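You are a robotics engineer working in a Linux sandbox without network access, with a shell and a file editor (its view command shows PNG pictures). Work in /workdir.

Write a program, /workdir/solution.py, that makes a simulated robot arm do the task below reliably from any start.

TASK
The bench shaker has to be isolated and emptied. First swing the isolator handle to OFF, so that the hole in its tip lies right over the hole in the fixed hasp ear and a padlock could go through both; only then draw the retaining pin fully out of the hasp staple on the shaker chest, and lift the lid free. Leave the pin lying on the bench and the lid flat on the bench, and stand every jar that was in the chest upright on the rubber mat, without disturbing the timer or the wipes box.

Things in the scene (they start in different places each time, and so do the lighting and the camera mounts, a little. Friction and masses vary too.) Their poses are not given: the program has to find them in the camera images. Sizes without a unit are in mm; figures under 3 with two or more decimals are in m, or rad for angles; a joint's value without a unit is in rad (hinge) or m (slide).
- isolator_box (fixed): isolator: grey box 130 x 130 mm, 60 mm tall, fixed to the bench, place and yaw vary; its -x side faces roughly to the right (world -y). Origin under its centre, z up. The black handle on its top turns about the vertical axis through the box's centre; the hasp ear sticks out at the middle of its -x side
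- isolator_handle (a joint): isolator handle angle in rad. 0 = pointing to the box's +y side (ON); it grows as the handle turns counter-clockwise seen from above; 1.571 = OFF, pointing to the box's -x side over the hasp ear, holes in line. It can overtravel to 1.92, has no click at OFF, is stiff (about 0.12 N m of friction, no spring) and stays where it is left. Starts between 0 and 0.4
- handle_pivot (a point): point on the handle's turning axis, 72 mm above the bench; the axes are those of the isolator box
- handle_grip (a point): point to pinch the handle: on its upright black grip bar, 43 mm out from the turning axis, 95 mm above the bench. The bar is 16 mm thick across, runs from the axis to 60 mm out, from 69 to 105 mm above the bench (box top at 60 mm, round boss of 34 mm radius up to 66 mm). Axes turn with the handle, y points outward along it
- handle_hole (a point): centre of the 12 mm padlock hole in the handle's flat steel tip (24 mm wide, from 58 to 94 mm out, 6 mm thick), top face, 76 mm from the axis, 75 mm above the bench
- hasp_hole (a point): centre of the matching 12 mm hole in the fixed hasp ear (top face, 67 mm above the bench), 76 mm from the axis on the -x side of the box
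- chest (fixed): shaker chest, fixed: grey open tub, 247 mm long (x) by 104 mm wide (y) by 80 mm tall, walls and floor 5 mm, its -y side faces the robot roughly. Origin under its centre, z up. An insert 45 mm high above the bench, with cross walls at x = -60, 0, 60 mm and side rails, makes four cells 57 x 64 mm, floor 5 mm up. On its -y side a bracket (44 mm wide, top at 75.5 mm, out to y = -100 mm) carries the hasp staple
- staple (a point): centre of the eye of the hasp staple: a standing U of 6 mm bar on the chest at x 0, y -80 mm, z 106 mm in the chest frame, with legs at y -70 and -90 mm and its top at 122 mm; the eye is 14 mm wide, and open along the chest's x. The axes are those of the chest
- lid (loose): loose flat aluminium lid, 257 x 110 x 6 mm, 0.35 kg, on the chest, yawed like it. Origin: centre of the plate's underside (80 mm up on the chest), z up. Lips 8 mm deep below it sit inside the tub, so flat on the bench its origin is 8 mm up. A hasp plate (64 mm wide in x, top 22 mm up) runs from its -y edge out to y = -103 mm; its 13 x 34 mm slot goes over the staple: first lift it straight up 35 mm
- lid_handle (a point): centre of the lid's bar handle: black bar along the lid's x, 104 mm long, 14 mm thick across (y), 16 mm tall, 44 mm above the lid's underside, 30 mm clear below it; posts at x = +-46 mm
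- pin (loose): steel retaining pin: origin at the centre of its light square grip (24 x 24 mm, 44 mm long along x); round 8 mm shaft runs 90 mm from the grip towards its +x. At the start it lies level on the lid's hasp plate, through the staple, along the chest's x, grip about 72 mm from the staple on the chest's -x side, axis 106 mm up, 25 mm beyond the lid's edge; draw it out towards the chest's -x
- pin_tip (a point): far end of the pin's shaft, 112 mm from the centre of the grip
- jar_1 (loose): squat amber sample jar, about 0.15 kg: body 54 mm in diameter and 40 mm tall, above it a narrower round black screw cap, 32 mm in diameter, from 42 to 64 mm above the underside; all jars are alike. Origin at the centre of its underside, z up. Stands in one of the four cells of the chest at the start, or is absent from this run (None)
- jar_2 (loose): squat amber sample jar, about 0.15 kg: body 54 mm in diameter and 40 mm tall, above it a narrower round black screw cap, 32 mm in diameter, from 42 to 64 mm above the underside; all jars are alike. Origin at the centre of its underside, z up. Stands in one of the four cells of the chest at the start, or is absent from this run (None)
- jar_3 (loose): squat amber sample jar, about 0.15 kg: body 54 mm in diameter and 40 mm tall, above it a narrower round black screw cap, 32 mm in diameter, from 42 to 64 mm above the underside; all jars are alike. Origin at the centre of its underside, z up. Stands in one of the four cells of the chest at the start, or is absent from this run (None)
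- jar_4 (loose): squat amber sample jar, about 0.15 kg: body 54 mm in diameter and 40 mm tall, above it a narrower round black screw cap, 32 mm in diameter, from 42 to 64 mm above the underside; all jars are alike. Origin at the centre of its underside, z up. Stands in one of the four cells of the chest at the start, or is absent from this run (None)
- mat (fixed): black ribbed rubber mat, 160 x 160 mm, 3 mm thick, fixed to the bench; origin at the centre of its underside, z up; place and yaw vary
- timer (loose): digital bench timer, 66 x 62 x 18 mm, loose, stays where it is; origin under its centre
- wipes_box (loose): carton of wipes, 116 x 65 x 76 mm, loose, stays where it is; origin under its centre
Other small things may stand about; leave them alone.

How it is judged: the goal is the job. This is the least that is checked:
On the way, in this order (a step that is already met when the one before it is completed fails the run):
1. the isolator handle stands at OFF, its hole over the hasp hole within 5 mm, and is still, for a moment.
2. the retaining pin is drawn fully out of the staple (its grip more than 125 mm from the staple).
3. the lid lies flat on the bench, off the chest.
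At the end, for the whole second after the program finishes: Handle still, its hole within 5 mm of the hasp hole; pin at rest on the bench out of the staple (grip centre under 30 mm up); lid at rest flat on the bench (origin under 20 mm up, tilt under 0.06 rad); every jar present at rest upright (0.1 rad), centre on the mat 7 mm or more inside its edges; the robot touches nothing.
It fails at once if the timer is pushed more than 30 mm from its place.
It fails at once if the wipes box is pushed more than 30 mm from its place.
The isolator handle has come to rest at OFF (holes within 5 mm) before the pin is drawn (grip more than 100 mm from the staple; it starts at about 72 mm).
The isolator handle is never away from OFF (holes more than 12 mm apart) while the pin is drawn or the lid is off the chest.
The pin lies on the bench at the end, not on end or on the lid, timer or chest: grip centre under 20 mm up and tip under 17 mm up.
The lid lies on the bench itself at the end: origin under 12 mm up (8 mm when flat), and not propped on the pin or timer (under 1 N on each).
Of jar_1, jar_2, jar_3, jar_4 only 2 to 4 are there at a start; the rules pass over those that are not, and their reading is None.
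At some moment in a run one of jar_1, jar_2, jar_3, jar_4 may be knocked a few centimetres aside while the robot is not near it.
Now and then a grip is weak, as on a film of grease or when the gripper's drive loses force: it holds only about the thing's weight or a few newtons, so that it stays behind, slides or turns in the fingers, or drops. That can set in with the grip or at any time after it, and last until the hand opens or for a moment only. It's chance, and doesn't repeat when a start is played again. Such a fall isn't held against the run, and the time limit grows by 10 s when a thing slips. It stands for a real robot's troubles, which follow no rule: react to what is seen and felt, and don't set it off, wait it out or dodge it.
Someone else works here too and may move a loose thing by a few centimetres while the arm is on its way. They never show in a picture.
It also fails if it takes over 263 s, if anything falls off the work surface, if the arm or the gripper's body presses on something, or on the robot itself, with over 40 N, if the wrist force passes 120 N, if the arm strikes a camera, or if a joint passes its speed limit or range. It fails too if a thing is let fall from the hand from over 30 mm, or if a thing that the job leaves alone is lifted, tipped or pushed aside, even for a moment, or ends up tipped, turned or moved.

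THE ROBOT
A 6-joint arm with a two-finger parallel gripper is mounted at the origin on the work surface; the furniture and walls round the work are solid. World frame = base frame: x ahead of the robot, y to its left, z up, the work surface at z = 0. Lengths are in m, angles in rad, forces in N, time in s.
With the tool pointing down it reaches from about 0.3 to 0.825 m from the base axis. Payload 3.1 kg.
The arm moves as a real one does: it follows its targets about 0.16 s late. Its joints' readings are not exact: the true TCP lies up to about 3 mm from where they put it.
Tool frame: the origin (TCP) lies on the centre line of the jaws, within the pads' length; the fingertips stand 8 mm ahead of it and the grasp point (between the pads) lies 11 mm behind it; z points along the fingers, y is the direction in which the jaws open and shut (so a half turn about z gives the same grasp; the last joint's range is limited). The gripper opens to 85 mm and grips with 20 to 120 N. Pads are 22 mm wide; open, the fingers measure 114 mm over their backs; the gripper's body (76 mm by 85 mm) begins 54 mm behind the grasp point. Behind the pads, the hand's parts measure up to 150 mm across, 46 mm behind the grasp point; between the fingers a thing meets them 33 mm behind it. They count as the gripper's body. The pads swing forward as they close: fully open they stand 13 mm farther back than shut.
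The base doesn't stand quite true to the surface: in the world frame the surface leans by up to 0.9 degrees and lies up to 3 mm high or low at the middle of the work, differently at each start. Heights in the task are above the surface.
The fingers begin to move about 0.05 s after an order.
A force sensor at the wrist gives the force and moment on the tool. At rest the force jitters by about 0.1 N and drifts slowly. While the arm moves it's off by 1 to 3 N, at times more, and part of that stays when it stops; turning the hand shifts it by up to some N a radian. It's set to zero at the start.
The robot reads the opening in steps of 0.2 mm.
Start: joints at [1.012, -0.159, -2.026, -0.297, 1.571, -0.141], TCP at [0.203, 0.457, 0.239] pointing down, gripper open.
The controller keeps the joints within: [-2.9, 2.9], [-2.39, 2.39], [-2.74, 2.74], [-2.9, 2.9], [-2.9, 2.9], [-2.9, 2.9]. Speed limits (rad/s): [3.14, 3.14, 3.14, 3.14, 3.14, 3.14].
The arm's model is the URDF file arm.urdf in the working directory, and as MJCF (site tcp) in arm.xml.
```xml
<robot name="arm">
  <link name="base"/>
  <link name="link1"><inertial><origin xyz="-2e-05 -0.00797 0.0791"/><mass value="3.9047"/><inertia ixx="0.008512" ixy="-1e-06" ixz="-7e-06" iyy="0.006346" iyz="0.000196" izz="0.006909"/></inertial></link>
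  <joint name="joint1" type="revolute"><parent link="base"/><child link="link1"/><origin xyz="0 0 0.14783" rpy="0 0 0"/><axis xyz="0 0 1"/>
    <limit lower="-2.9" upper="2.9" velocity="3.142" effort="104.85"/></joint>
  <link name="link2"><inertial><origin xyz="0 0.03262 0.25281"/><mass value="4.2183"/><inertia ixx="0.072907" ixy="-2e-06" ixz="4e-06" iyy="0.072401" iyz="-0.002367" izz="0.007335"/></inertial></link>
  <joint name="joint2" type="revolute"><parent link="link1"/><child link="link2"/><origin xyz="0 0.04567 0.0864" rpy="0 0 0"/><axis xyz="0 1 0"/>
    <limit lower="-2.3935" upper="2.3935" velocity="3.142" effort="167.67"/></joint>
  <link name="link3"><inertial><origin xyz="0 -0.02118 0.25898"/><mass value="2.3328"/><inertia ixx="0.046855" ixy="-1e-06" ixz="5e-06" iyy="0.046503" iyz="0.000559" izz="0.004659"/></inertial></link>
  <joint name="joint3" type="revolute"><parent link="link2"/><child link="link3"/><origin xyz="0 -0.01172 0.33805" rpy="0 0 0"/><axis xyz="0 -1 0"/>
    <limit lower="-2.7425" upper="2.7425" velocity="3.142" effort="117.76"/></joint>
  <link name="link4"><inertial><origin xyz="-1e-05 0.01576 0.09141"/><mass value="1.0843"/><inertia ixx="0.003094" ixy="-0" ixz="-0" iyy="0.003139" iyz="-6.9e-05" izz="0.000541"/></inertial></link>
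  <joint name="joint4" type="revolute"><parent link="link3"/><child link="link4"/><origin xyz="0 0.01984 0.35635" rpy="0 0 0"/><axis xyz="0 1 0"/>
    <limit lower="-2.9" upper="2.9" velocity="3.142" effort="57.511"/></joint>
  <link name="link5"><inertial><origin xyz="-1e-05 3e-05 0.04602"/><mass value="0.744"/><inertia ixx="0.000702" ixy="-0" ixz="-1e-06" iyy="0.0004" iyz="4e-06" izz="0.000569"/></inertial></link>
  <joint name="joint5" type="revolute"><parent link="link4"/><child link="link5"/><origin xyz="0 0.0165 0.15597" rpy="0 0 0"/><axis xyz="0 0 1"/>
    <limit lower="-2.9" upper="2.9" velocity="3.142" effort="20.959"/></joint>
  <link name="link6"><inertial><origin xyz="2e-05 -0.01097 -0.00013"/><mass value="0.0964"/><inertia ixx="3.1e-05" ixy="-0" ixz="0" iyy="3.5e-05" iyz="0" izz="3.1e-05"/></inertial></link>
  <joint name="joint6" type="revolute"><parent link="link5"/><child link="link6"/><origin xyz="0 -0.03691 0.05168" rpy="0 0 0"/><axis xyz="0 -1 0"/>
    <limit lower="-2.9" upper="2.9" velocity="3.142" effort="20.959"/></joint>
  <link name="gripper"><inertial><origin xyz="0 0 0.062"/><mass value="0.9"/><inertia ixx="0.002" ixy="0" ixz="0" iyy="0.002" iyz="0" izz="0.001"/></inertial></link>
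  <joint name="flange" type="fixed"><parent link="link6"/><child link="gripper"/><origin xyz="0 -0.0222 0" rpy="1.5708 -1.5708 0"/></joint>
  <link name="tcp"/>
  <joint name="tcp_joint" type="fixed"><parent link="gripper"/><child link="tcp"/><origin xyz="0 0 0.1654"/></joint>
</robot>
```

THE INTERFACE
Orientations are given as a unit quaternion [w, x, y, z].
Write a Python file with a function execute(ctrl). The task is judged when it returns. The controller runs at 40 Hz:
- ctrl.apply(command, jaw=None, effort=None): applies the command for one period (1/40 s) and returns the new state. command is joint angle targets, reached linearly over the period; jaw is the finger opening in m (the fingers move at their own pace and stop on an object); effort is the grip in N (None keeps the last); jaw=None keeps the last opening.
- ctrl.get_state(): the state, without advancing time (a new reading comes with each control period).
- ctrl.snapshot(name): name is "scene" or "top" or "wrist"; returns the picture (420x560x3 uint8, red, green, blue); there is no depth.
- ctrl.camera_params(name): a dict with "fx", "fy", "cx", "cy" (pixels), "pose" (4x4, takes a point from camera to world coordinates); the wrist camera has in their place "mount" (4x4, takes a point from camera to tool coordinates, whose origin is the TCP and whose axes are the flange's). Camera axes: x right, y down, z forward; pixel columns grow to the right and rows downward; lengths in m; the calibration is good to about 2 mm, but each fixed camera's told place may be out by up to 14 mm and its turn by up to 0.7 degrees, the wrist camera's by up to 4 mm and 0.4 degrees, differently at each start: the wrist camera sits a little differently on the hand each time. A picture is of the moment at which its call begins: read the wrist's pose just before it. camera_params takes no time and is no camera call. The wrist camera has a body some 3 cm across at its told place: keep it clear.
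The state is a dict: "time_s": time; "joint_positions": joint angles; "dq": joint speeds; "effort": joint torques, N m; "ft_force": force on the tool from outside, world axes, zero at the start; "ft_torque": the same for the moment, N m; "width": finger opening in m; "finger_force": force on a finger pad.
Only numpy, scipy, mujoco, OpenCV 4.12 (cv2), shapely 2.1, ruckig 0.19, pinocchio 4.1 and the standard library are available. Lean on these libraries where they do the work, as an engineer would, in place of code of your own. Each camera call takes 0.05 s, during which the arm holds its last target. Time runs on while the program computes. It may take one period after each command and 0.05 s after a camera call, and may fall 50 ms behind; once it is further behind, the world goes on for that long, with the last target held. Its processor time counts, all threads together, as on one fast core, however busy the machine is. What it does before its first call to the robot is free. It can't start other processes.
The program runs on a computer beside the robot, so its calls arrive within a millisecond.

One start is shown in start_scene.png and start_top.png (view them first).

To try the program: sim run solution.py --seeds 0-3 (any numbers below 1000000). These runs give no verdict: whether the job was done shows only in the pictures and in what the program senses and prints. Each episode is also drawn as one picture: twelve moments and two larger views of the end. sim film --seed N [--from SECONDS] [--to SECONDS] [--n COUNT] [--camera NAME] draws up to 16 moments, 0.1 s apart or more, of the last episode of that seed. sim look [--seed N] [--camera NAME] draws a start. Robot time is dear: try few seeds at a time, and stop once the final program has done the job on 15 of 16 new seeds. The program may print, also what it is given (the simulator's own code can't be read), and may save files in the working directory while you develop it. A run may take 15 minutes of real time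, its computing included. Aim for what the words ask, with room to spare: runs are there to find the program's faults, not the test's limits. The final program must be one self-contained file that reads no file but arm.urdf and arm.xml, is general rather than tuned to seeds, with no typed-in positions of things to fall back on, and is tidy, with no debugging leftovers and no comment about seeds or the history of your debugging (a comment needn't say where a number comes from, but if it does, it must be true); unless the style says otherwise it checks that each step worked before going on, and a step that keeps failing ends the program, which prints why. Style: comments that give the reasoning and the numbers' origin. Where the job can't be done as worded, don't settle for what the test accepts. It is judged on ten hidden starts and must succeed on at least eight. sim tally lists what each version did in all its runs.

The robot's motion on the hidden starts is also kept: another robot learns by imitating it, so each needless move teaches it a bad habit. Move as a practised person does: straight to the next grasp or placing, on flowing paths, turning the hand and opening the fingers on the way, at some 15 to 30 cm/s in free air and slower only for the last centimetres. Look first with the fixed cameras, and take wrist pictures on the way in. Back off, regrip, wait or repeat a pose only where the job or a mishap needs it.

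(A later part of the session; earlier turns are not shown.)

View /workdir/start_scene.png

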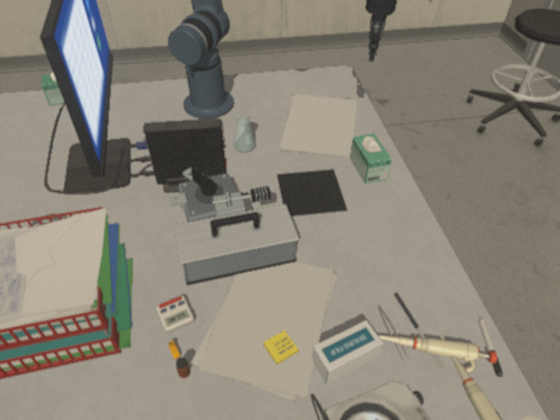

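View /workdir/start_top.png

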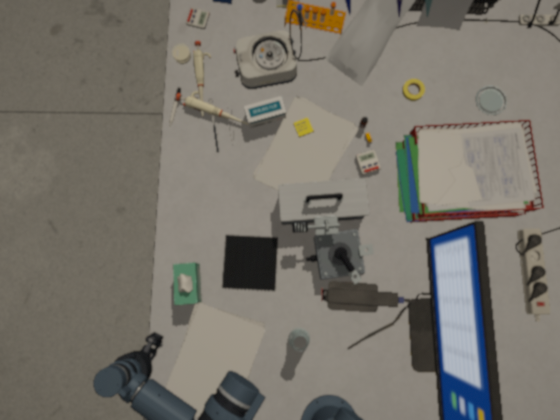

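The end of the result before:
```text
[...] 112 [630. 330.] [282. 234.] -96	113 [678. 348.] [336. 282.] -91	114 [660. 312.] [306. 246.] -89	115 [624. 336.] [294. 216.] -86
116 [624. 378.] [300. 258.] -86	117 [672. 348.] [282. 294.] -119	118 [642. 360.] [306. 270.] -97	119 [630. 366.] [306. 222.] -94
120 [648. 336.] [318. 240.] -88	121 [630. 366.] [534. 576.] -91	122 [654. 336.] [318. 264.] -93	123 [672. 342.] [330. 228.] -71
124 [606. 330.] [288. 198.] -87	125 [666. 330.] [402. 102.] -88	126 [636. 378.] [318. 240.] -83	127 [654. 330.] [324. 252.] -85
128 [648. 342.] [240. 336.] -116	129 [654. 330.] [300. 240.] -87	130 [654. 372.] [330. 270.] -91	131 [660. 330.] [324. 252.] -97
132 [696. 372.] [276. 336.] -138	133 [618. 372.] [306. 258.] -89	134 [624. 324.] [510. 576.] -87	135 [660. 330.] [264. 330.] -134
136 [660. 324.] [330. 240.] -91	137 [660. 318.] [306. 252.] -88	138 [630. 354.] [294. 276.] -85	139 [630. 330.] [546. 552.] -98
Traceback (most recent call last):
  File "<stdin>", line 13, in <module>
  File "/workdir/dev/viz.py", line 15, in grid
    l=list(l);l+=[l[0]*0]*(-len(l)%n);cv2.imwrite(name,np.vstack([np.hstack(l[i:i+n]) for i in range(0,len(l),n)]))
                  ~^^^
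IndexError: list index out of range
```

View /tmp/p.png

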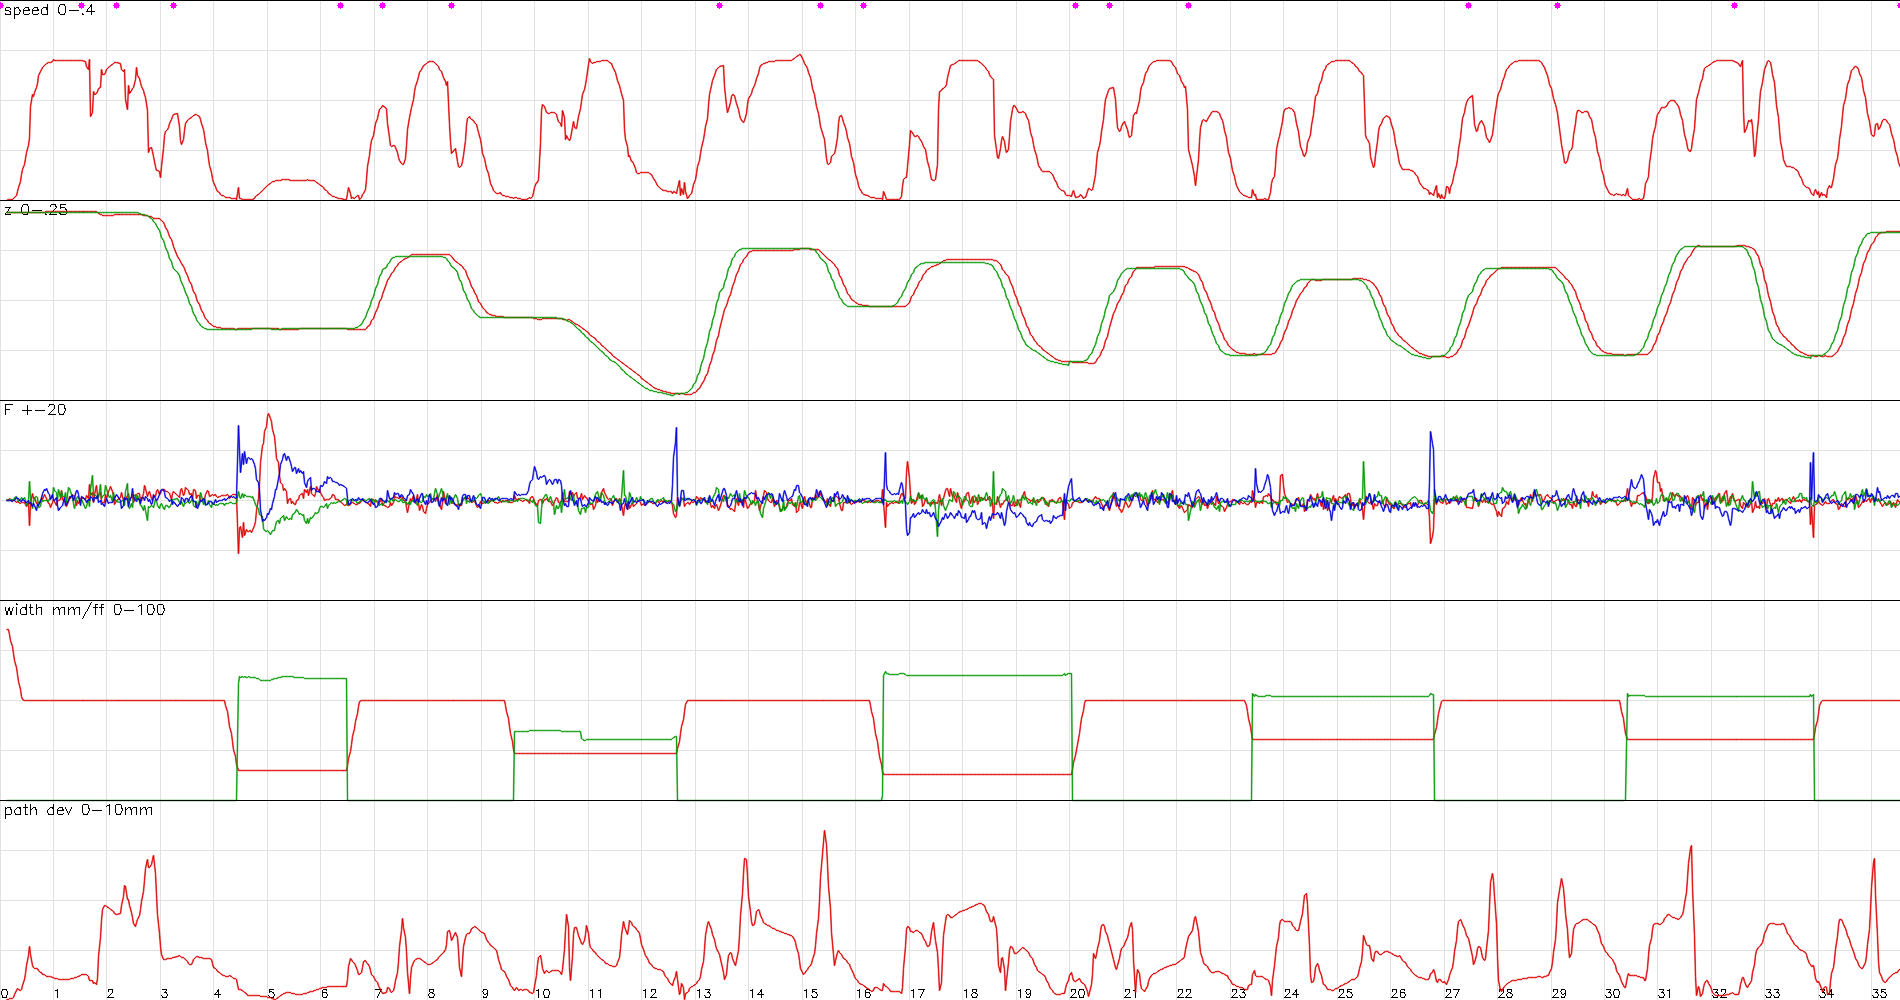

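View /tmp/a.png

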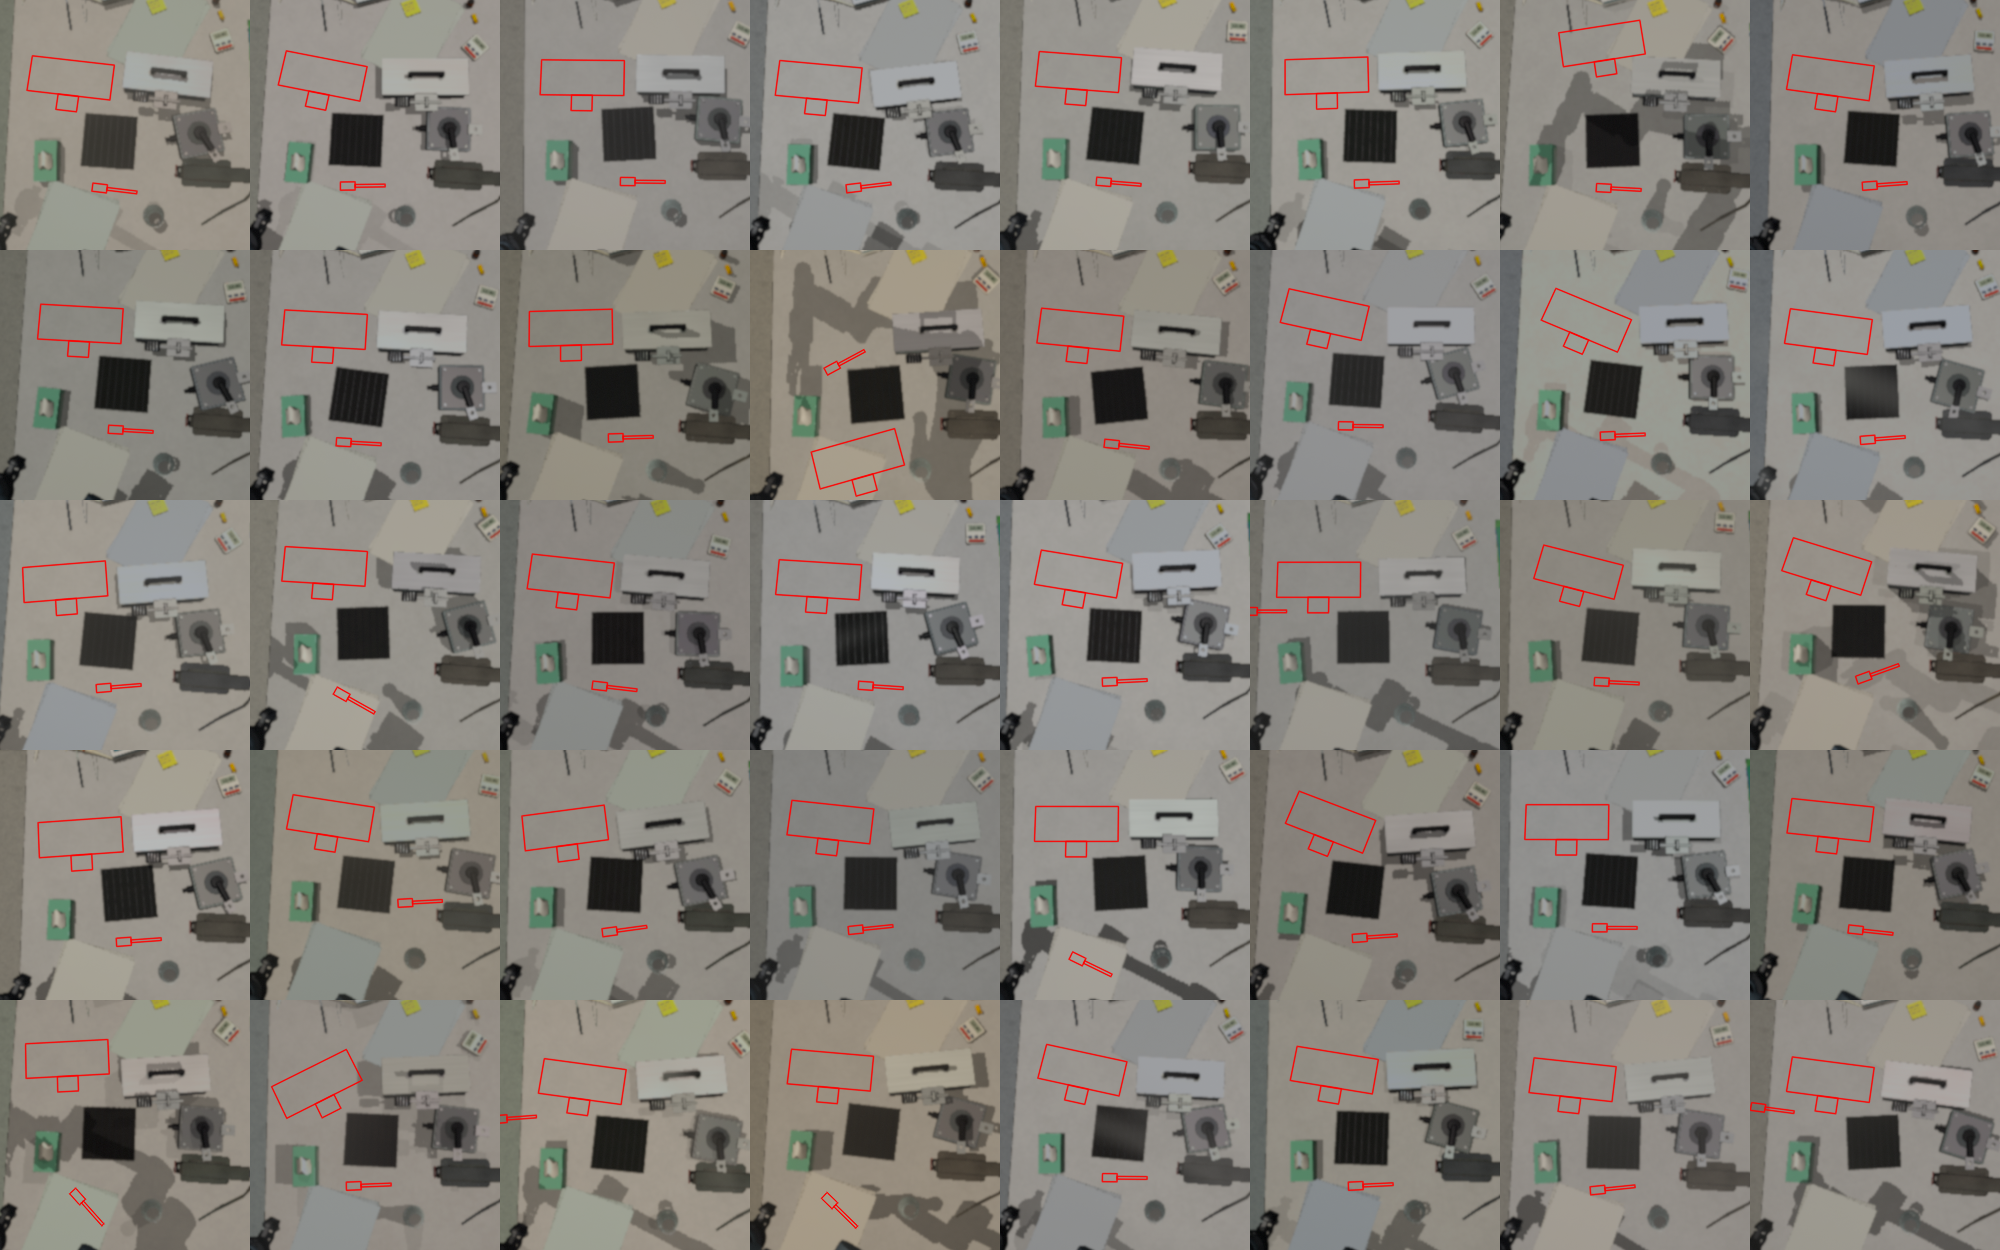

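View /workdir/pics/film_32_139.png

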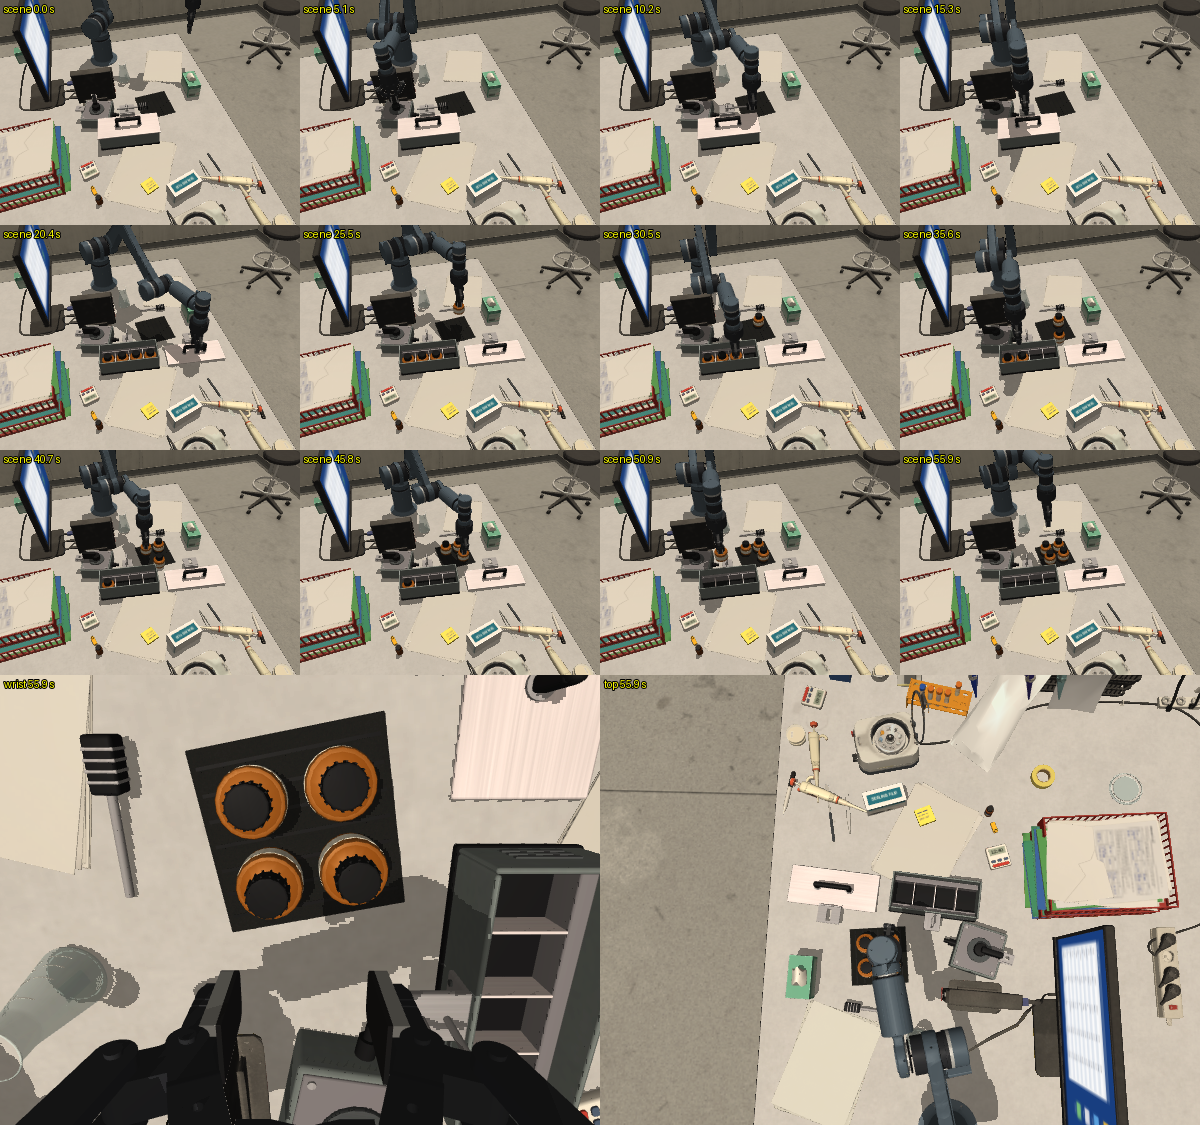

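```bash
cd /workdir; cat > dev/e11.py <<'E'
from ed import sub
sub('dev/p1_vision.py',
(("        # The bench's edge hardly","        # A touch is ruled out"),'''        travel += 1.1 * self.outside
'''),
("    def __init__(self):\n        self.plan = self.steps = self.shade = self.tint = self.solid = None\n","    def __init__(self):\n        self.plan = self.steps = self.shade = self.tint = self.solid = self.outside = None\n"),
("def update(self, view, mat):","def update(self, view, mat, chest):"),
("        self.plan = plan\n",'''        # The bench's edge hardly shows from above, but between the robot, the mat and the chest there is bench.
        sure = np.zeros(tint.shape, np.uint8)
        plan.paint(sure, np.vstack([carry(mat, MAT[0].vertices), carry(chest, LID[0].vertices), np.zeros(3)]), 1)
        self.outside = plan.cell * cv2.distanceTransform(1 - sure, cv2.DIST_L2, 3)
        self.plan = plan
'''),
("yaws, tall, flat, barred):","yaws, tall, flat, barred, venture):"),
("can't be reached straight.\n","can't be reached straight.\n        The place lies at most `venture` outside the stretch that is sure to be bench.\n"),
("| barred(plan.xy))","| barred(plan.xy) | (self.outside > venture))"))
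s=open('dev/p3_job.py').read().replace("update(top, self.mat)","update(top, self.mat, self.chest)")
s=s.replace("(0, -12, 12, -25, 25))","LID_TURNS, venture=0.17)").replace("(0, -12, 12, -25, 25), flat=prints(PIN_PRINT, self.pin))","LID_TURNS, flat=prints(PIN_PRINT, self.pin), venture=0.17)")
open('dev/p3_job.py','w').write(s)
sub('dev/p3_job.py',("barred=lambda xy: False):","barred=lambda xy: False, venture=0.11):"),("tall, flat, barred)","tall, flat, barred, venture)"),
("CELLS = [","LID_TURNS = (0, -12, 12, -25, 25)  # degrees by which the lid may be turned to fit a free place\nCELLS = ["))
sub('dev/t9.py',("update(top,j.mat)","update(top,j.mat,j.chest)"),("(0,-12,12,-25,25))","(0,-12,12,-25,25),venture=.17)"))
E
python dev/e11.py; sh dev/mk.sh; python dev/t9.py | tail -n +2| awk '{print $1,$(NF-4),$(NF-3),$(NF-2),$(NF-1),$NF}' | paste - - - -; python - <<'E'
import sys;sys.path.insert(0,'dev')
from viz import *
from build import *
o=[]
for f in sorted(glob.glob('data/run_*'))[-14:]:
    R=pickle.load(open(f,'rb'));B=[x[2] for x in R['fits'] if x[1]=='BOX'][-1];P=carry(B,(-.076,0,.072));best=None
    for im,p,c,cl,t in R['views'][8:]:
        if p['fx']>400: continue
        v=View(im,p,c);v.clear=cl
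        if v.sees(carry(B,disc(3,72,x=-76)*MM)).all():
            d=np.linalg.norm(c[:2,3]-P[:2])
            if best is None or d<best[0]: best=(d,v)
    if best:
        u=best[1].project(P);a=cv2.getRectSubPix(best[1].image,(80,80),tuple(map(float,u)))[...,::-1]
        o.append(cv2.resize((255*(a/255.)**.7).astype('u1'),None,fx=5,fy=5,interpolation=cv2.INTER_CUBIC))
print(len(o));grid(o[:8],4,'/tmp/b.png')
E
sed -n '/^class Job/,$p' solution.py
```

View /tmp/b.png

```text
100 [636. 360.] [300. 270.] -97	101 [642. 354.] [306. 276.] -90	102 [636. 324.] [318. 186.] -91	103 [624. 366.] [300. 258.] -84
104 [654. 336.] [318. 258.] -95	105 [642. 342.] [312. 234.] -89	106 [744. 264.] [300. 258.] -94	107 [636. 330.] [306. 210.] -87
108 [648. 324.] [324. 222.] -94	109 [630. 348.] [288. 288.] -94	110 [636. 360.] [300. 222.] -89	111 [240. 246.] [510. 324.] -62
112 [624. 330.] [282. 234.] -96	113 [678. 348.] [336. 282.] -91	114 [660. 312.] [306. 246.] -89	115 [624. 336.] [294. 216.] -86
116 [624. 378.] [300. 258.] -86	117 [672. 348.] [282. 294.] -119	118 [642. 360.] [306. 270.] -97	119 [630. 366.] [306. 222.] -94
120 [648. 336.] [318. 240.] -88	121 [630. 366.] [384. 102.] -91	122 [654. 336.] [318. 264.] -93	123 [672. 342.] [330. 228.] -71
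124 [606. 330.] [288. 198.] -87	125 [666. 330.] [402. 102.] -88	126 [636. 378.] [318. 240.] -83	127 [654. 330.] [324. 228.] -85
128 [648. 342.] [258. 330.] -91	129 [654. 330.] [300. 240.] -87	130 [654. 372.] [330. 270.] -91	131 [660. 330.] [324. 252.] -97
132 [696. 372.] [276. 336.] -138	133 [618. 372.] [306. 258.] -89	134 [624. 324.] [342. 90.] -137	135 [660. 330.] [258. 330.] -134
136 [660. 324.] [330. 240.] -91	137 [660. 318.] [306. 252.] -88	138 [630. 354.] [294. 276.] -85	139 [630. 330.] [222. 300.] -148
2
class Job:
    def __init__(self, ctrl):
        self.arm = Arm(ctrl)
        self.clutter = Clutter()
        self.shift = np.zeros(3)   # correction of the top camera's place
        self.heights = []          # points measured on the bench's surface
        self.mat = self.box = self.handle = self.chest = self.pin = self.lid = None
        self.jars = []             # poses of the jars that are not in the hand
        self.jar_count = 0

    def run(self):
        self.survey()
        self.isolate()
        self.remove_pin()
        self.remove_lid()
        self.empty_chest()

    # ---- shared skills

    def bench(self, xy):
        """Height of the bench: a plane through the measured points, held near level where they say little."""
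        points = np.array(self.heights)
        rows = np.vstack([np.c_[np.ones(len(points)), points[:, :2] - xy], [(0, 0.15, 0), (0, 0, 0.15)]])
        return np.linalg.lstsq(rows, np.r_[points[:, 2], 0, 0], rcond=None)[0][0]

    def on_bench(self, T, height):
        return level(T, self.bench(T[:2, 3]) + height)

    def top_view(self):
        return self.arm.top_view(self.shift)

    def hand_at(self, T, point):
        """Tool coordinates for pinching a thing at `point` across its y, leaning with it if it is tipped."""
        xyz = carry(T, point)
        lean = lean_of(T[:3, 2]) if tilt_of(T) > 6 * DEG else np.zeros(2)
        # Leaning towards the base lowers the forearm, by 0.21 m per rad, onto what stands on the bench there.
        inward = np.array([xyz[1], -xyz[0]]) / np.hypot(*xyz[:2])
        lean *= min(1.0, 38 * DEG / max(np.linalg.norm(lean), 1e-9), 8 * DEG / max(lean @ inward, 1e-9))
        yaw = yaw_of(nudged(T, (0, 0, 0, *-lean, 0)))
        # Of the two equal grasps, the nearer one that keeps the last joint well inside its range.
        azimuth = np.arctan2(xyz[1], xyz[0])
        near = np.clip(self.arm.goal[3], azimuth - 40 * DEG, azimuth + 40 * DEG)
        return np.r_[xyz, near + wrap(yaw - near, np.pi), lean]

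    def cross(self, u, z, left=0.025):
        """Head for the place at height z above u; the rise from where the hand is comes first."""
        arm = self.arm
        if arm.goal[2] < z - 0.02:
            arm.head(at_height(arm.goal, z))
        while arm.strokes and arm.command[2] < min(z, arm.goal[2]) - 0.03:
            arm.tick()
        arm.go(at_height(u, z), left)

    def reach(self, T, aim, refine, hover):
        """Fly to a thing and down round it, correcting the aim by a wrist picture on the way down.

        aim(T) gives the tool coordinates of the grasp, and refine(view, T) the thing's pose as seen,
        or None if it isn't there; that is also what is returned.
        """
        arm = self.arm
        arm.jaw = OPENING
        for _ in range(3):
            u = aim(T)
            z = max(hover, u[2] + 0.06)
            self.cross(u, z, 0.03)
            # A leaning hand comes in along its own axis for the last 30 mm.
            slant = np.r_[-0.03 * tool_pose(u)[:2, 2], 0, 0, 0, 0]
            arm.go(u + slant, z - u[2] - 0.012, BRISK)
            T = refine(arm.wrist_view(), T)
            if T is not None and span(aim(T) - u) < 0.012:
                if slant.any():
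                    arm.go(aim(T) + slant, 0.035, BRISK)
                arm.head(aim(T), BRISK)
                arm.arrive()
                return T
            arm.halt(arm.command)
            if T is None:
                break
        return None

    def rise(self, z, left):
        """Start straight up to z; a leaning hand first backs out along its own axis."""
        arm = self.arm
        if np.any(np.abs(arm.goal[4:]) > 3 * DEG):
            arm.go(arm.goal - np.r_[0.04 * tool_pose(arm.goal)[:3, 2], 0, 0, 0], 0.01, BRISK)
        arm.go(np.r_[arm.goal[:2], max(z, arm.goal[2]), arm.goal[3], 0, 0], left)

    def leave(self, z, left, onward=None):
        """Rise from a thing, take a wrist picture of it, and move on while the picture is worked on."""
        self.rise(z, left)
        view = self.arm.wrist_view()
        if onward is not None:
            self.arm.head(at_height(onward, z))
        return view

    def recover(self):
        """After a slip or a bump: put down what is still held, and open the hand."""
        arm = self.arm
        arm.yielding = False
        for _ in range(ATTEMPTS):
            try:
                arm.arrive()
                if arm.held_width:
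                    floor = self.bench(arm.goal[:2]) + 0.005
                    arm.feel_down(floor, floor + 0.01)
                break
            except (Slip, Bump):
                pass
        arm.release(OPENING)

    def work_area(self):
        """The stretch of bench over which the arm is known to have free air."""
        return area([np.vstack([*prints([patch((-160, 160), (-160, 160))], self.mat), *prints(CHEST_PRINT, self.chest),
                                *prints(LID_PRINT, self.lid), self.box[None, :3, 3]])])

    def overlook(self, xy, z=0.23):
        """A wrist picture from rest, from high enough to take in the surroundings of a place."""
        arm = self.arm
        self.rise(z, z - 0.17)
        # The open part of the picture lies on the camera's side of the fingers.
        xy = np.asarray(xy) - 0.03 * tool_pose(arm.goal)[:2, 0]
        xy = shapely.get_coordinates(shapely.shortest_line(self.work_area(), shapely.points(xy)))[0]
        arm.head(np.r_[xy * min(1.0, 0.72 / np.linalg.norm(xy)), z, arm.goal[3], 0, 0])
        arm.arrive(0.005)
        return arm.wrist_view()

    def free_place(self, footprint, start, turns, flat=(), tall=(), hand=HAND_PRINT, barred=lambda xy: False, venture=0.11):
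        """A free place on the bench for what is in the hand, turned by one of `turns` (degrees)."""
        azimuth = np.arctan2(self.arm.goal[1], self.arm.goal[0])
        turns = [t * DEG for t in turns if t == 0 or abs(self.arm.goal[3] + t * DEG - azimuth) < 125 * DEG]
        tall = [*tall, *prints(CHEST_PRINT, self.chest), *prints(BOX_PRINT, self.box)]
        flat = [*flat, *prints(MAT_PRINT, self.mat)]
        return self.clutter.free_place(footprint, hand, start, yaw_of(start) + np.array(turns), tall, flat, barred, venture)

    def hand_for(self, T, place, point):
        """Tool coordinates that bring a thing, pinched at `point` when it was at T, level to `place`."""
        return np.r_[carry(place, point), self.arm.goal[3] + wrap(yaw_of(place) - yaw_of(T)), 0, 0]

    # ---- first look

    def survey(self):
        """Find the things in the top picture while setting off, and sharpen that with the wrist camera."""
        arm = self.arm
        pads = arm.ctrl.snapshot("wrist"), arm.ctrl.camera_params("wrist"), arm.state["width"]
        top = self.top_view()
        # The isolator's -x side faces about world -y, and the handle starts up to 0.4 rad past ON.
        self.handle, score = Plan(top, 0.08, 0.005).match(BOX_DRAWING, np.arange(70, 131, 15) * DEG)[0]
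        if score < 0.6:
            raise Failure("the isolator is not in the top picture")
        arm.head(self.over_handle())
        arm.jaw = OPENING
        mount, quality = calibrate_mount(*pads, arm.pace)
        if quality > 0.7:
            arm.mount = mount
        mat, mat_score = Plan(top, 0.0, 0.005).match(MAT_DRAWING, np.arange(-45, 45, 10) * DEG)[0]
        # The chest's -y side faces about the robot.
        lid, lid_score = Plan(top, 0.125, 0.005).match(LID_DRAWING, np.arange(-114, -65, 8) * DEG)[0]
        if min(mat_score, lid_score) < 0.6:
            raise Failure("the mat or the lid is not in the top picture")
        mat, _ = top.fit(MAT, mat, doubt(10, 0, 0, 10), reaches=(4, 2))
        lid, _ = top.fit(LID, lid @ LID_ON_CHEST, doubt(5, 0, 0, 10), reaches=(2, 2))

        # The mat passes under the wrist camera on the way; where it really is corrects the top camera.
        while arm.strokes and arm.command[1] > mat[1, 3] - 0.03:
            arm.tick()
        self.mat, quality = arm.wrist_view().track(MAT, mat, 0.045, 4 * DEG, doubt(10, 4, 0.3, 3))
        if quality < SEEN:
            raise Failure("the wrist camera does not find the mat")
        self.shift[:2] = self.mat[:2, 3] - mat[:2, 3]
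        self.heights.append(self.mat[:3, 3])
        self.handle = pose(self.shift) @ self.handle
        self.chest = level(pose(self.shift) @ lid, 0)
        top.camera = pose(self.shift) @ top.camera
        self.clutter.update(top, self.mat, self.chest)

    # ---- the isolator

    def on_handle(self, handle, out=0.030, z=0.094):
        """Tool coordinates on the grip bar, the camera towards the pivot.

        Pinching 30 mm out keeps the hand inside the circle of the handle's own tip all the way round,
        clear of whatever stands beside the box.
        """
        return np.r_[carry(handle, (0, out, z)), wrap(yaw_of(handle) - np.pi / 2), 0, 0]

    def over_handle(self):
        """Above the pivot, and above the computer beside the isolator (190 mm tall in wrist pictures)."""
        return self.on_handle(self.handle, 0.005, 0.235)

    def read_isolator(self, view, angle, spread):
        """Update the box and the handle, which is within `spread` of `angle`; returns the turn left to OFF."""
        box, box_quality = view.fit(BOX, self.box, doubt(3, 3, 0.3, 2), [(HANDLE, self.box @ pose(yaw=angle))], (5, 3, 2))
        handle, quality = view.track(HANDLE, box @ pose(yaw=angle), 0, spread, doubt(0.3, 0.3, 0, 10))
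        if min(box_quality, quality) < 0.4:
            raise Failure("the wrist camera cannot make out the isolator and its handle")
        self.box, self.handle = box, handle
        return wrap(yaw_of(box) + OFF - yaw_of(handle))

    def isolate(self):
        arm = self.arm
        arm.go(self.over_handle(), 0.1)
        view = arm.wrist_view()
        self.box = view.search(BOX, pose(self.handle[:3, 3], OFF), 0.02, 20 * DEG)
        self.box, _ = view.fit(BOX, self.box, doubt(10, 5, 0.3, 5), [(HANDLE, self.handle)])
        turn = self.read_isolator(view, 0.2, 0.3)
        arm.go(self.over_handle(), 0.02)
        arm.go(self.on_handle(self.handle), 0.08, BRISK)
        turn = self.read_isolator(arm.wrist_view(), OFF - turn, 0)
        self.heights.append(self.box[:3, 3])
        for _ in range(ATTEMPTS):
            start, handle = self.on_handle(self.handle), self.handle
            swung = 0.0
            try:
                arm.head(start, BRISK)
                arm.arrive()
                arm.grip(0.016, 60)
                arm.yielding, swung = True, turn + np.sign(turn) * TRAIL

                def arc(share):
                    xyz = self.on_handle(handle @ pose(yaw=share * swung))[:3]
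                    return np.r_[xyz - start[:3], share * swung, 0, 0]

                arm.follow(arc, abs(swung) * TURN_RADIUS, 0.24)
                arm.arrive()
            except (Slip, Bump):
                arm.yielding = False
            top = self.top_view()
            arm.release(OPENING)
            view = self.leave(HOVER, 0.02, self.hand_at(self.chest @ PIN_IN_CHEST, (0, 0, 0)))
            # The handle is somewhere between where it was and where it was sent.
            turn = self.read_isolator(view, OFF - turn + swung / 2, abs(swung) / 2 + 0.2)
            self.clutter.update(top, self.mat, self.chest)
            if abs(turn) < OFF_TOLERANCE:
                return
            arm.halt(arm.command)
            arm.go(self.on_handle(self.handle, z=HOVER), 0.01)
        raise Failure(f"the isolator handle stays {turn / DEG:.1f} degrees from OFF")

    # ---- the pin

    def refine_pin(self, view, T):
        if self.pin_in_staple(T):
            lid, quality = view.track(LID, self.lid, 0.012, 3 * DEG, doubt(8, 3, 0.3, 3), [(PIN, T)])
            if quality > SEEN:
                self.lid, self.chest = lid, level(lid, lid[2, 3] - LID_ON_CHEST[2, 3])
        found, quality = view.track(PIN, T, 0.03, 4 * DEG, doubt(10, 3, 2, 4))
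        return unrolled(found) if quality > SEEN else None

    def pin_in_staple(self, T):
        x, y, z = carry(np.linalg.inv(self.chest), T[:3, 3])
        return -0.135 < x < 0 and abs(y - PIN_IN_CHEST[1, 3]) < 0.03 and z > 0.06

    def on_pin(self, T):
        """The fingertips stand 8 mm below the TCP: keep them off the bench, and off the lid beside the staple."""
        u = self.hand_at(T, (0, 0, 0))
        return at_height(u, max(u[2], self.chest[2, 3] + 0.099 if self.pin_in_staple(T) else self.bench(u[:2]) + 0.014))

    def pin_is_laid(self):
        grip, tip = carry(self.pin, [(0, 0, 0), (0.112, 0, 0)])
        floor = self.bench(grip[:2])
        on_mat = area(prints(PIN_PRINT, self.pin)).intersects(area(prints(MAT_PRINT, self.mat)))
        return grip[2] - floor < 0.022 and tip[2] - floor < 0.016 and not on_mat

    def find_pin(self, xy):
        """Look for the striped grip about a place: on the bench, at the staple, or anywhere in between."""
        view, best = self.overlook(xy), (None, SEEN)
        for height in (0.012, 0.06, 0.106):
            z = self.bench(xy) + height
            for T, _ in Plan(view, z + 0.012, 0.002, xy, 0.2).match(PIN_DRAWING, np.arange(0, 180, 15) * DEG, 2):
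                for half_turn in (0, np.pi):
                    guess = level(T @ pose(yaw=half_turn), z)
                    found = view.track(PIN, guess, 0.008, 10 * DEG, doubt(10, 15, 6, 8))
                    found, quality = view.fit(PIN, found[0], doubt(10, 15, 6, 8))
                    # The grip looks the same from both ends, so the shaft gets a vote of its own.
                    _, shaft = view.fit(PIN[:1], found, doubt(0, 0, 0, 0), [(PIN[1:2], found)], (2,))
                    if quality > SEEN:
                        best = max(best, (unrolled(found), quality + shaft), key=lambda f: f[1])
< truncated lines 289-436 >
...f stands_well(self, jar):
        """Upright on the mat, its base overhanging by 4 mm at most."""
        x, y, z = carry(np.linalg.inv(self.mat), jar[:3, 3])
        return max(abs(x), abs(y)) < 0.057 and z < 0.012 and tilt_of(jar) < 6 * DEG

    def waiting(self):
        """The jars still to be moved, strays first, as they may be in the way."""
        jars = [jar for jar in self.jars if not self.stands_well(jar)]
        return sorted(jars, key=lambda jar: (self.cell_of(jar) is not None, distance(jar, self.mat)))

    def next_jar(self):
        return next((self.on_jar(jar) for jar in self.waiting()), None)

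    def askew(self, jar):
        """Tipped, or perched on something."""
        return tilt_of(jar) > 6 * DEG or jar[2, 3] - self.bench(jar[:2, 3]) > 0.018

    def fit_upright_jar(self, view, T, shift):
        found, quality = view.in_red().track(JAR, T, shift, 0, doubt(10, 1.5, 0, 0))
        return found, quality if view.amber_share(carry(found, SHOULDER)) > 0.4 else 0.0

    def fit_any_jar(self, view, T, shift):
        """Fit a jar at any slant and height; the quality also counts that the colours lie where they should."""
        middle = pose((0, 0, 0.03))
        parts = [Part(part.vertices / MM - (0, 0, 30), part.shade, part.layer, part.contrast) for part in WHOLE_JAR]
        red = view.in_red()
        found, quality = red.fit(parts, red.search(parts, T @ middle, shift, 0), doubt(15, 15, 12, 12))
        found = found @ np.linalg.inv(middle)
        glass = carry(found, disc(26, 36.5) * MM)
        facing = (glass - carry(found, (0, 0, 0.03))) @ (view.camera[:3, 3] - found[:3, 3]) > 0
        cap = view.amber_share(carry(found, disc(10, 56, 62) * MM))
        return found, quality * (0.4 + 0.6 * view.amber_share(glass[facing])) * (1 - cap)

    def refine_jar(self, view, T):
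        if not self.askew(T):
            found, quality = self.fit_upright_jar(view, T, 0.025 if self.cell_of(T) is None else 0.012)
            return found if quality > JAR_SEEN else None
        # A leaning hand has a poor view; unless it is clear, the look from above stands while amber shows there.
        found, quality = self.fit_any_jar(view, T, 0.02)
        if quality < 0.7 and view.amber_share(carry(T, disc(20, 5, 20, 36) * MM)) > 0.35:
            return T
        return found if quality > SEEN else None

    def identify_jar(self, view, pixel, thorough):
        """The pose of the jar that shows amber at a pixel: upright if that fits well, else the best of all slants."""
        floor = self.bench(view.on_plane(pixel, 0.04)[:2])
        upright = self.fit_upright_jar(view, pose(view.on_plane(pixel, floor + 0.042) - (0, 0, 0.039)), 0.02)
        if upright[1] > 0.6 or not thorough:
            return upright
        centre = shapely.points(view.on_plane(pixel, floor + 0.06)[:2])
        high_ground = area([*prints(CHEST_PRINT, self.chest), *prints(BOX_PRINT, self.box), *prints(LID_PRINT, self.lid)])
        heights, tilts = ((0.035, 0.07, 0.11), (30, 60, 90)) if high_ground.distance(centre) < 0.02 else ((0.027,), (90,))
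        fits = []
        for height, (tilt, heading) in itertools.product(heights, [(0, 0), *itertools.product(tilts, range(0, 360, 30))]):
            T = pose(view.on_plane(pixel, floor + height), heading * DEG)
            T = nudged(T, (0, 0, 0, *T[:3, 1] * tilt * DEG)) @ pose((0, 0, -0.021 if tilt == 90 else -0.033))
            fits.append(self.fit_any_jar(view, T, 0.014))
        for count in (6, 3, 1):
            fits = [self.fit_any_jar(view, T, 0.003) for T, _ in sorted(fits, key=lambda fit: -fit[1])[:count]]
        found, quality = max(upright, fits[0], key=lambda fit: fit[1])
        return (found if tilt_of(found) > 6 * DEG else level(found, found[2, 3])), quality

    def update_jars(self, view, in_hand=0, thorough=False):
        """Bring the list of jars up to date with a wrist picture: one may have been knocked aside, or dropped."""
        confirmed, assumed = [], []
        for jar in self.jars:
            if self.cell_of(jar) is not None or self.askew(jar):
                confirmed.append(jar)
            elif view.sees(carry(jar, SHOULDER)).mean() < 0.8:
                assumed.append(jar)
            else:
                found, quality = self.fit_upright_jar(view, jar, 0.014)
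                if quality > JAR_SEEN:
                    confirmed.append(found)

        def bodies():
            return [carry(jar, disc(31, 0, 44) * MM) for jar in confirmed + assumed]

        tried = []
        for _ in CELLS:
            blobs = [b for b in view.amber_blobs(bodies()) if all(np.linalg.norm(b - t) > 3 for t in tried)]
            if not blobs:
                break
            pixel = blobs[0]
            tried.append(pixel)
            found, quality = self.identify_jar(view, pixel, thorough)
            if quality > 0.4 and all(np.linalg.norm(found[:3, 3] - jar[:3, 3]) > 0.03 for jar in confirmed):
                confirmed.append(found)
                if assumed and len(confirmed) + len(assumed) + in_hand > self.jar_count:
                    assumed = sorted(assumed, key=lambda jar: distance(jar, found))[1:]
        self.jars = confirmed + assumed

    def look_for_jars(self, xy, z=0.23):
        """Look about a place, and once more from right above a jar that is askew off to the side."""
        self.update_jars(self.overlook(xy, z), thorough=True)
        for jar in [jar for jar in self.jars if self.askew(jar)]:
            middle = carry(jar, (0, 0, 0.03))[:2]
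            if np.linalg.norm(middle - xy) > 0.03:
                self.jars = [other for other in self.jars if other is not jar]
                self.update_jars(self.overlook(middle), thorough=True)

    def find_jars(self, xy, z=0.23):
        """Account for every jar: look about a place, then wherever the top camera shows amber, then at mat and chest."""
        self.look_for_jars(xy, z)
        top = self.top_view()
        self.jars += [cell for cell in self.jars_in_cells(top) if all(distance(cell, jar) > 0.045 for jar in self.jars)]
        if len(self.jars) < self.jar_count:
            self.arm.jaw = 0.085  # the fingers out of the picture
            blobs = top.amber_blobs([carry(jar, disc(38, 0, 44) * MM) for jar in self.jars])
            places = [top.on_plane(pixel, 0.04)[:2] for pixel in blobs]
            places = [place for place in places if self.work_area().distance(shapely.points(place)) < 0.09]
            for place in places[:2] + [self.mat[:2, 3], self.chest[:2, 3]]:
                self.look_for_jars(place)
                if len(self.jars) >= self.jar_count:
                    return
            raise Failure("a jar is lost")

    def free_slot(self):
        """The place on the mat for the next jar: the farthest free slot, shifted if a jar is in the way."""
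        ticks = np.arange(-54, 55, 2) * MM
        grid = np.array(list(itertools.product(ticks, ticks)))
        world = carry(self.mat, np.c_[grid, np.full(len(grid), 0.003)])
        cost = np.linalg.norm(grid[:, None] - SLOTS, axis=2).min(1) - 0.1 * np.linalg.norm(world - self.chest[:3, 3], axis=1)
        for jar in self.jars:
            for centre in carry(jar, [(0, 0, 0.01), (0, 0, 0.04)]):
                cost += 5 * np.maximum(0.064 - np.linalg.norm(world[:, :2] - centre[:2], axis=1), 0)
        return pose(world[cost.argmin()])

    def hand_room(self, u, jar):
        """The least distance between the open hand at u and the things around a jar."""
        points = carry(tool_pose(u), HAND_POINTS)
        solids = [(self.chest, CHEST_SOLIDS), (self.box, BOX_SOLIDS), (self.lid, LID_SOLIDS)]
        room = 1.0
        for T, boxes in solids:
            local = carry(np.linalg.inv(T), points)[:, None]
            outside = np.maximum(boxes[:, :, 0] - local, local - boxes[:, :, 1])
            room = min(room, outside.max(2).min())
        for other in self.jars:
            x, y, z = carry(np.linalg.inv(other), points).T
            if other is not jar:
                room = min(room, *(np.maximum(np.hypot(x, y) - r, z - top).min() for r, top in ((0.027, 0.04), (0.016, 0.064))))
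        # Whatever else the top camera shows is taken to be as tall as the wipes box with its tissue.
        flat = [*prints(MAT_PRINT, self.mat), *prints(PIN_PRINT, self.pin), *prints(LID_PRINT, self.lid),
                *prints(CHEST_PRINT, self.chest), *prints(BOX_PRINT, self.box), *prints(PIN_PRINT, self.chest @ PIN_IN_CHEST)]
        things = self.clutter.things_near(u[:2], flat)
        if len(things):
            beside = np.linalg.norm(points[:, None, :2] - things, axis=2).min(1) - 0.008
            room = min(room, np.maximum(beside, points[:, 2] - 0.1).min())
        return room

    def on_jar(self, jar):
        """Tool coordinates on a jar's cap: the handiest grasp that has 5 mm of room, or else the roomiest."""
        cap, tilt = carry(jar, CAP_GRIP), tilt_of(jar)
        if self.cell_of(jar) is not None:
            return self.hand_at(pose(cap, yaw_of(self.chest)), (0, 0, 0))
        if tilt < 15 * DEG:
            frames = [pose(cap, self.arm.goal[3] + turn * DEG) for turn in (0, -20, 20, -45, 45, -70, 70, 90)]
        else:
            # The jaws stay square to the jar's axis; the hand leans with the jar, and may roll about it.
            heading = pose(cap, np.arctan2(jar[1, 2], jar[0, 2]))
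            frames = [nudged(nudged(heading, (0, 0, 0, *heading[:3, 1] * min(tilt, lean * DEG))), (0, 0, 0, *jar[:3, 2] * roll * DEG))
                      for roll in (0, -22, 22) for lean in (30, 15, 0)]
        best = (-np.inf, None)
        for frame in frames:
            self.arm.pace()
            u = self.hand_at(frame, (0, 0, 0))
            best = max(best, (self.hand_room(u, jar), u), key=lambda grasp: grasp[0])
            if best[0] > 0.005:
                break
        if best[0] < -0.004:
            raise Failure("a jar lies where the hand cannot get at it")
        return best[1]

    def lift_jar(self, jar, target):
        """Grip the cap and lift the jar's base 20 mm over the chest's wall, or over what else is on the way."""
        arm = self.arm
        arm.grip(0.032, 50)
        way = shapely.linestrings([jar[:2, 3], target[:2, 3]])
        uprights = shapely.multipoints([carry(self.chest, (0, -0.08, 0))[:2], self.box[:2, 3]])
        z = max(self.chest[2, 3] + (0.142 if way.distance(uprights) < 0.06 else 0.1), jar[2, 3] + 0.03) + CAP_GRIP[2]
        cell = self.cell_of(jar)
        if cell is not None:
            # The arm strays a few mm as it starts to rise; mid-cell there is room for that.
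            across = self.chest[:3, 1]
            arm.head(arm.goal + np.r_[across * (across @ (cell[:3, 3] - jar[:3, 3])), 0, 0, 0])
        arm.go(at_height(arm.goal, z), z - self.chest[2, 3] - CAP_GRIP[2] - 0.08 if z < 0.17 else 0.03, 0.2)
        return z

    def carry_jar(self, jar):
        """Take the jar whose cap lies between the fingers and stand it on the mat."""
        arm = self.arm
        slot = self.free_slot()
        z = self.lift_jar(jar, slot)
        arm.head(np.r_[slot[:2, 3], z, arm.goal[3], 0, 0])
        if any(self.cell_of(other) is None for other in self.jars):
            arm.until(0.04)
            view = arm.wrist_view([disc(31, 10, 58) * MM])
            arm.head(at_height(arm.goal, self.mat[2, 3] + 0.085 + CAP_GRIP[2]), BRISK)  # still over the other caps
            self.update_jars(view, in_hand=1)
            slot = self.free_slot()
        u = self.on_jar(slot)
        arm.head(at_height(u, arm.goal[2]))
        while span(at_height(arm.goal - arm.command, 0)) > 0.025:
            arm.tick()
        arm.set_down(u)
        arm.release(OPENING)
        self.jars.append(slot)

    def stand_up(self, jar):
        """Take a jar that lies on its side by the cap, and tip it onto its base at a free place on the bench.

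        The hand leans over until the jar is some 25 degrees from upright and lets go of it on its rim;
        it would balance there at about 48, so it settles on its base.
        """
        arm = self.arm
        in_hand = np.linalg.inv(tool_pose(arm.goal)) @ jar
        held = tool_pose(np.r_[arm.goal[:4], 0, 0]) @ in_hand
        heading = pose(arm.goal[:3], np.arctan2(held[1, 2], held[0, 2]))
        lean = np.clip(tilt_of(held) - 25 * DEG, min(tilt_of(held), 35 * DEG), 55 * DEG)
        self.lift_jar(jar, self.mat)
        # It leans away from the cap, which must not be towards the base.
        outward = np.arctan2(self.mat[1, 3], self.mat[0, 3])
        turns = [t for t in range(-165, 180, 15) if np.cos(yaw_of(heading) + t * DEG - outward) < -0.1]
        place = self.free_place([disc(40, 0)], heading, turns, hand=patch((-180, 50), (-80, 80)),
                                flat=prints(PIN_PRINT, self.pin) + prints(LID_PRINT, self.lid),
                                tall=[carry(other, disc(27, 0, 64) * MM) for other in self.jars])
        u = self.hand_for(heading, place, (0, 0, 0))
        arm.go(at_height(u, max(arm.goal[2], HOVER + 0.02)), 0.03, BRISK)
        u[4:] = -place[:2, 1] * lean
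        u[2] = 0.0
        u[2] = self.bench(u[:2]) - carry(tool_pose(u) @ in_hand, disc(27, 0) * MM)[:, 2].min()
        arm.go(raised(u, 0.04), 0.02, BRISK)
        arm.set_down(u)
        arm.release(0.07)

    def empty_chest(self):
        arm = self.arm
        self.jar_count = len(self.jars)
        for _ in range(len(CELLS) + 2 * ATTEMPTS):
            if not self.waiting():
                # Withdraw to where the whole mat shows, and make sure of every jar and of the empty chest.
                self.find_jars(self.mat[:2, 3], 0.21)
                if not self.waiting():
                    return
            jar = self.waiting()[0]
            self.jars = [other for other in self.jars if other is not jar]
            try:
                grasp = self.on_jar(jar) - np.r_[carry(jar, CAP_GRIP), 0, 0, 0]
                seen = self.reach(jar, lambda T: grasp + np.r_[carry(T, CAP_GRIP), 0, 0, 0], self.refine_jar, JAR_HOVER)
                if seen is not None and tilt_of(seen) - np.linalg.norm(arm.goal[4:]) < 15 * DEG:
                    self.carry_jar(seen)
                    if self.waiting():
                        self.update_jars(self.leave(JAR_HOVER, 0.035, self.next_jar()))
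                    continue
                if seen is not None:
                    self.stand_up(seen)
            except (Slip, Bump):
                self.recover()
            self.find_jars(arm.goal[:2])
        raise Failure("a jar could not be stood on the mat")


def execute(ctrl):
    try:
        job = Job(ctrl)
        job.run()
        print(f"Done: isolator OFF, pin and lid on the bench, {len(job.jars)} jars on the mat.")
    except Failure as reason:
        print("Stopped:", reason)
    except (Slip, Bump):
        print("Stopped: the hand met something in what should have been free air.")
```

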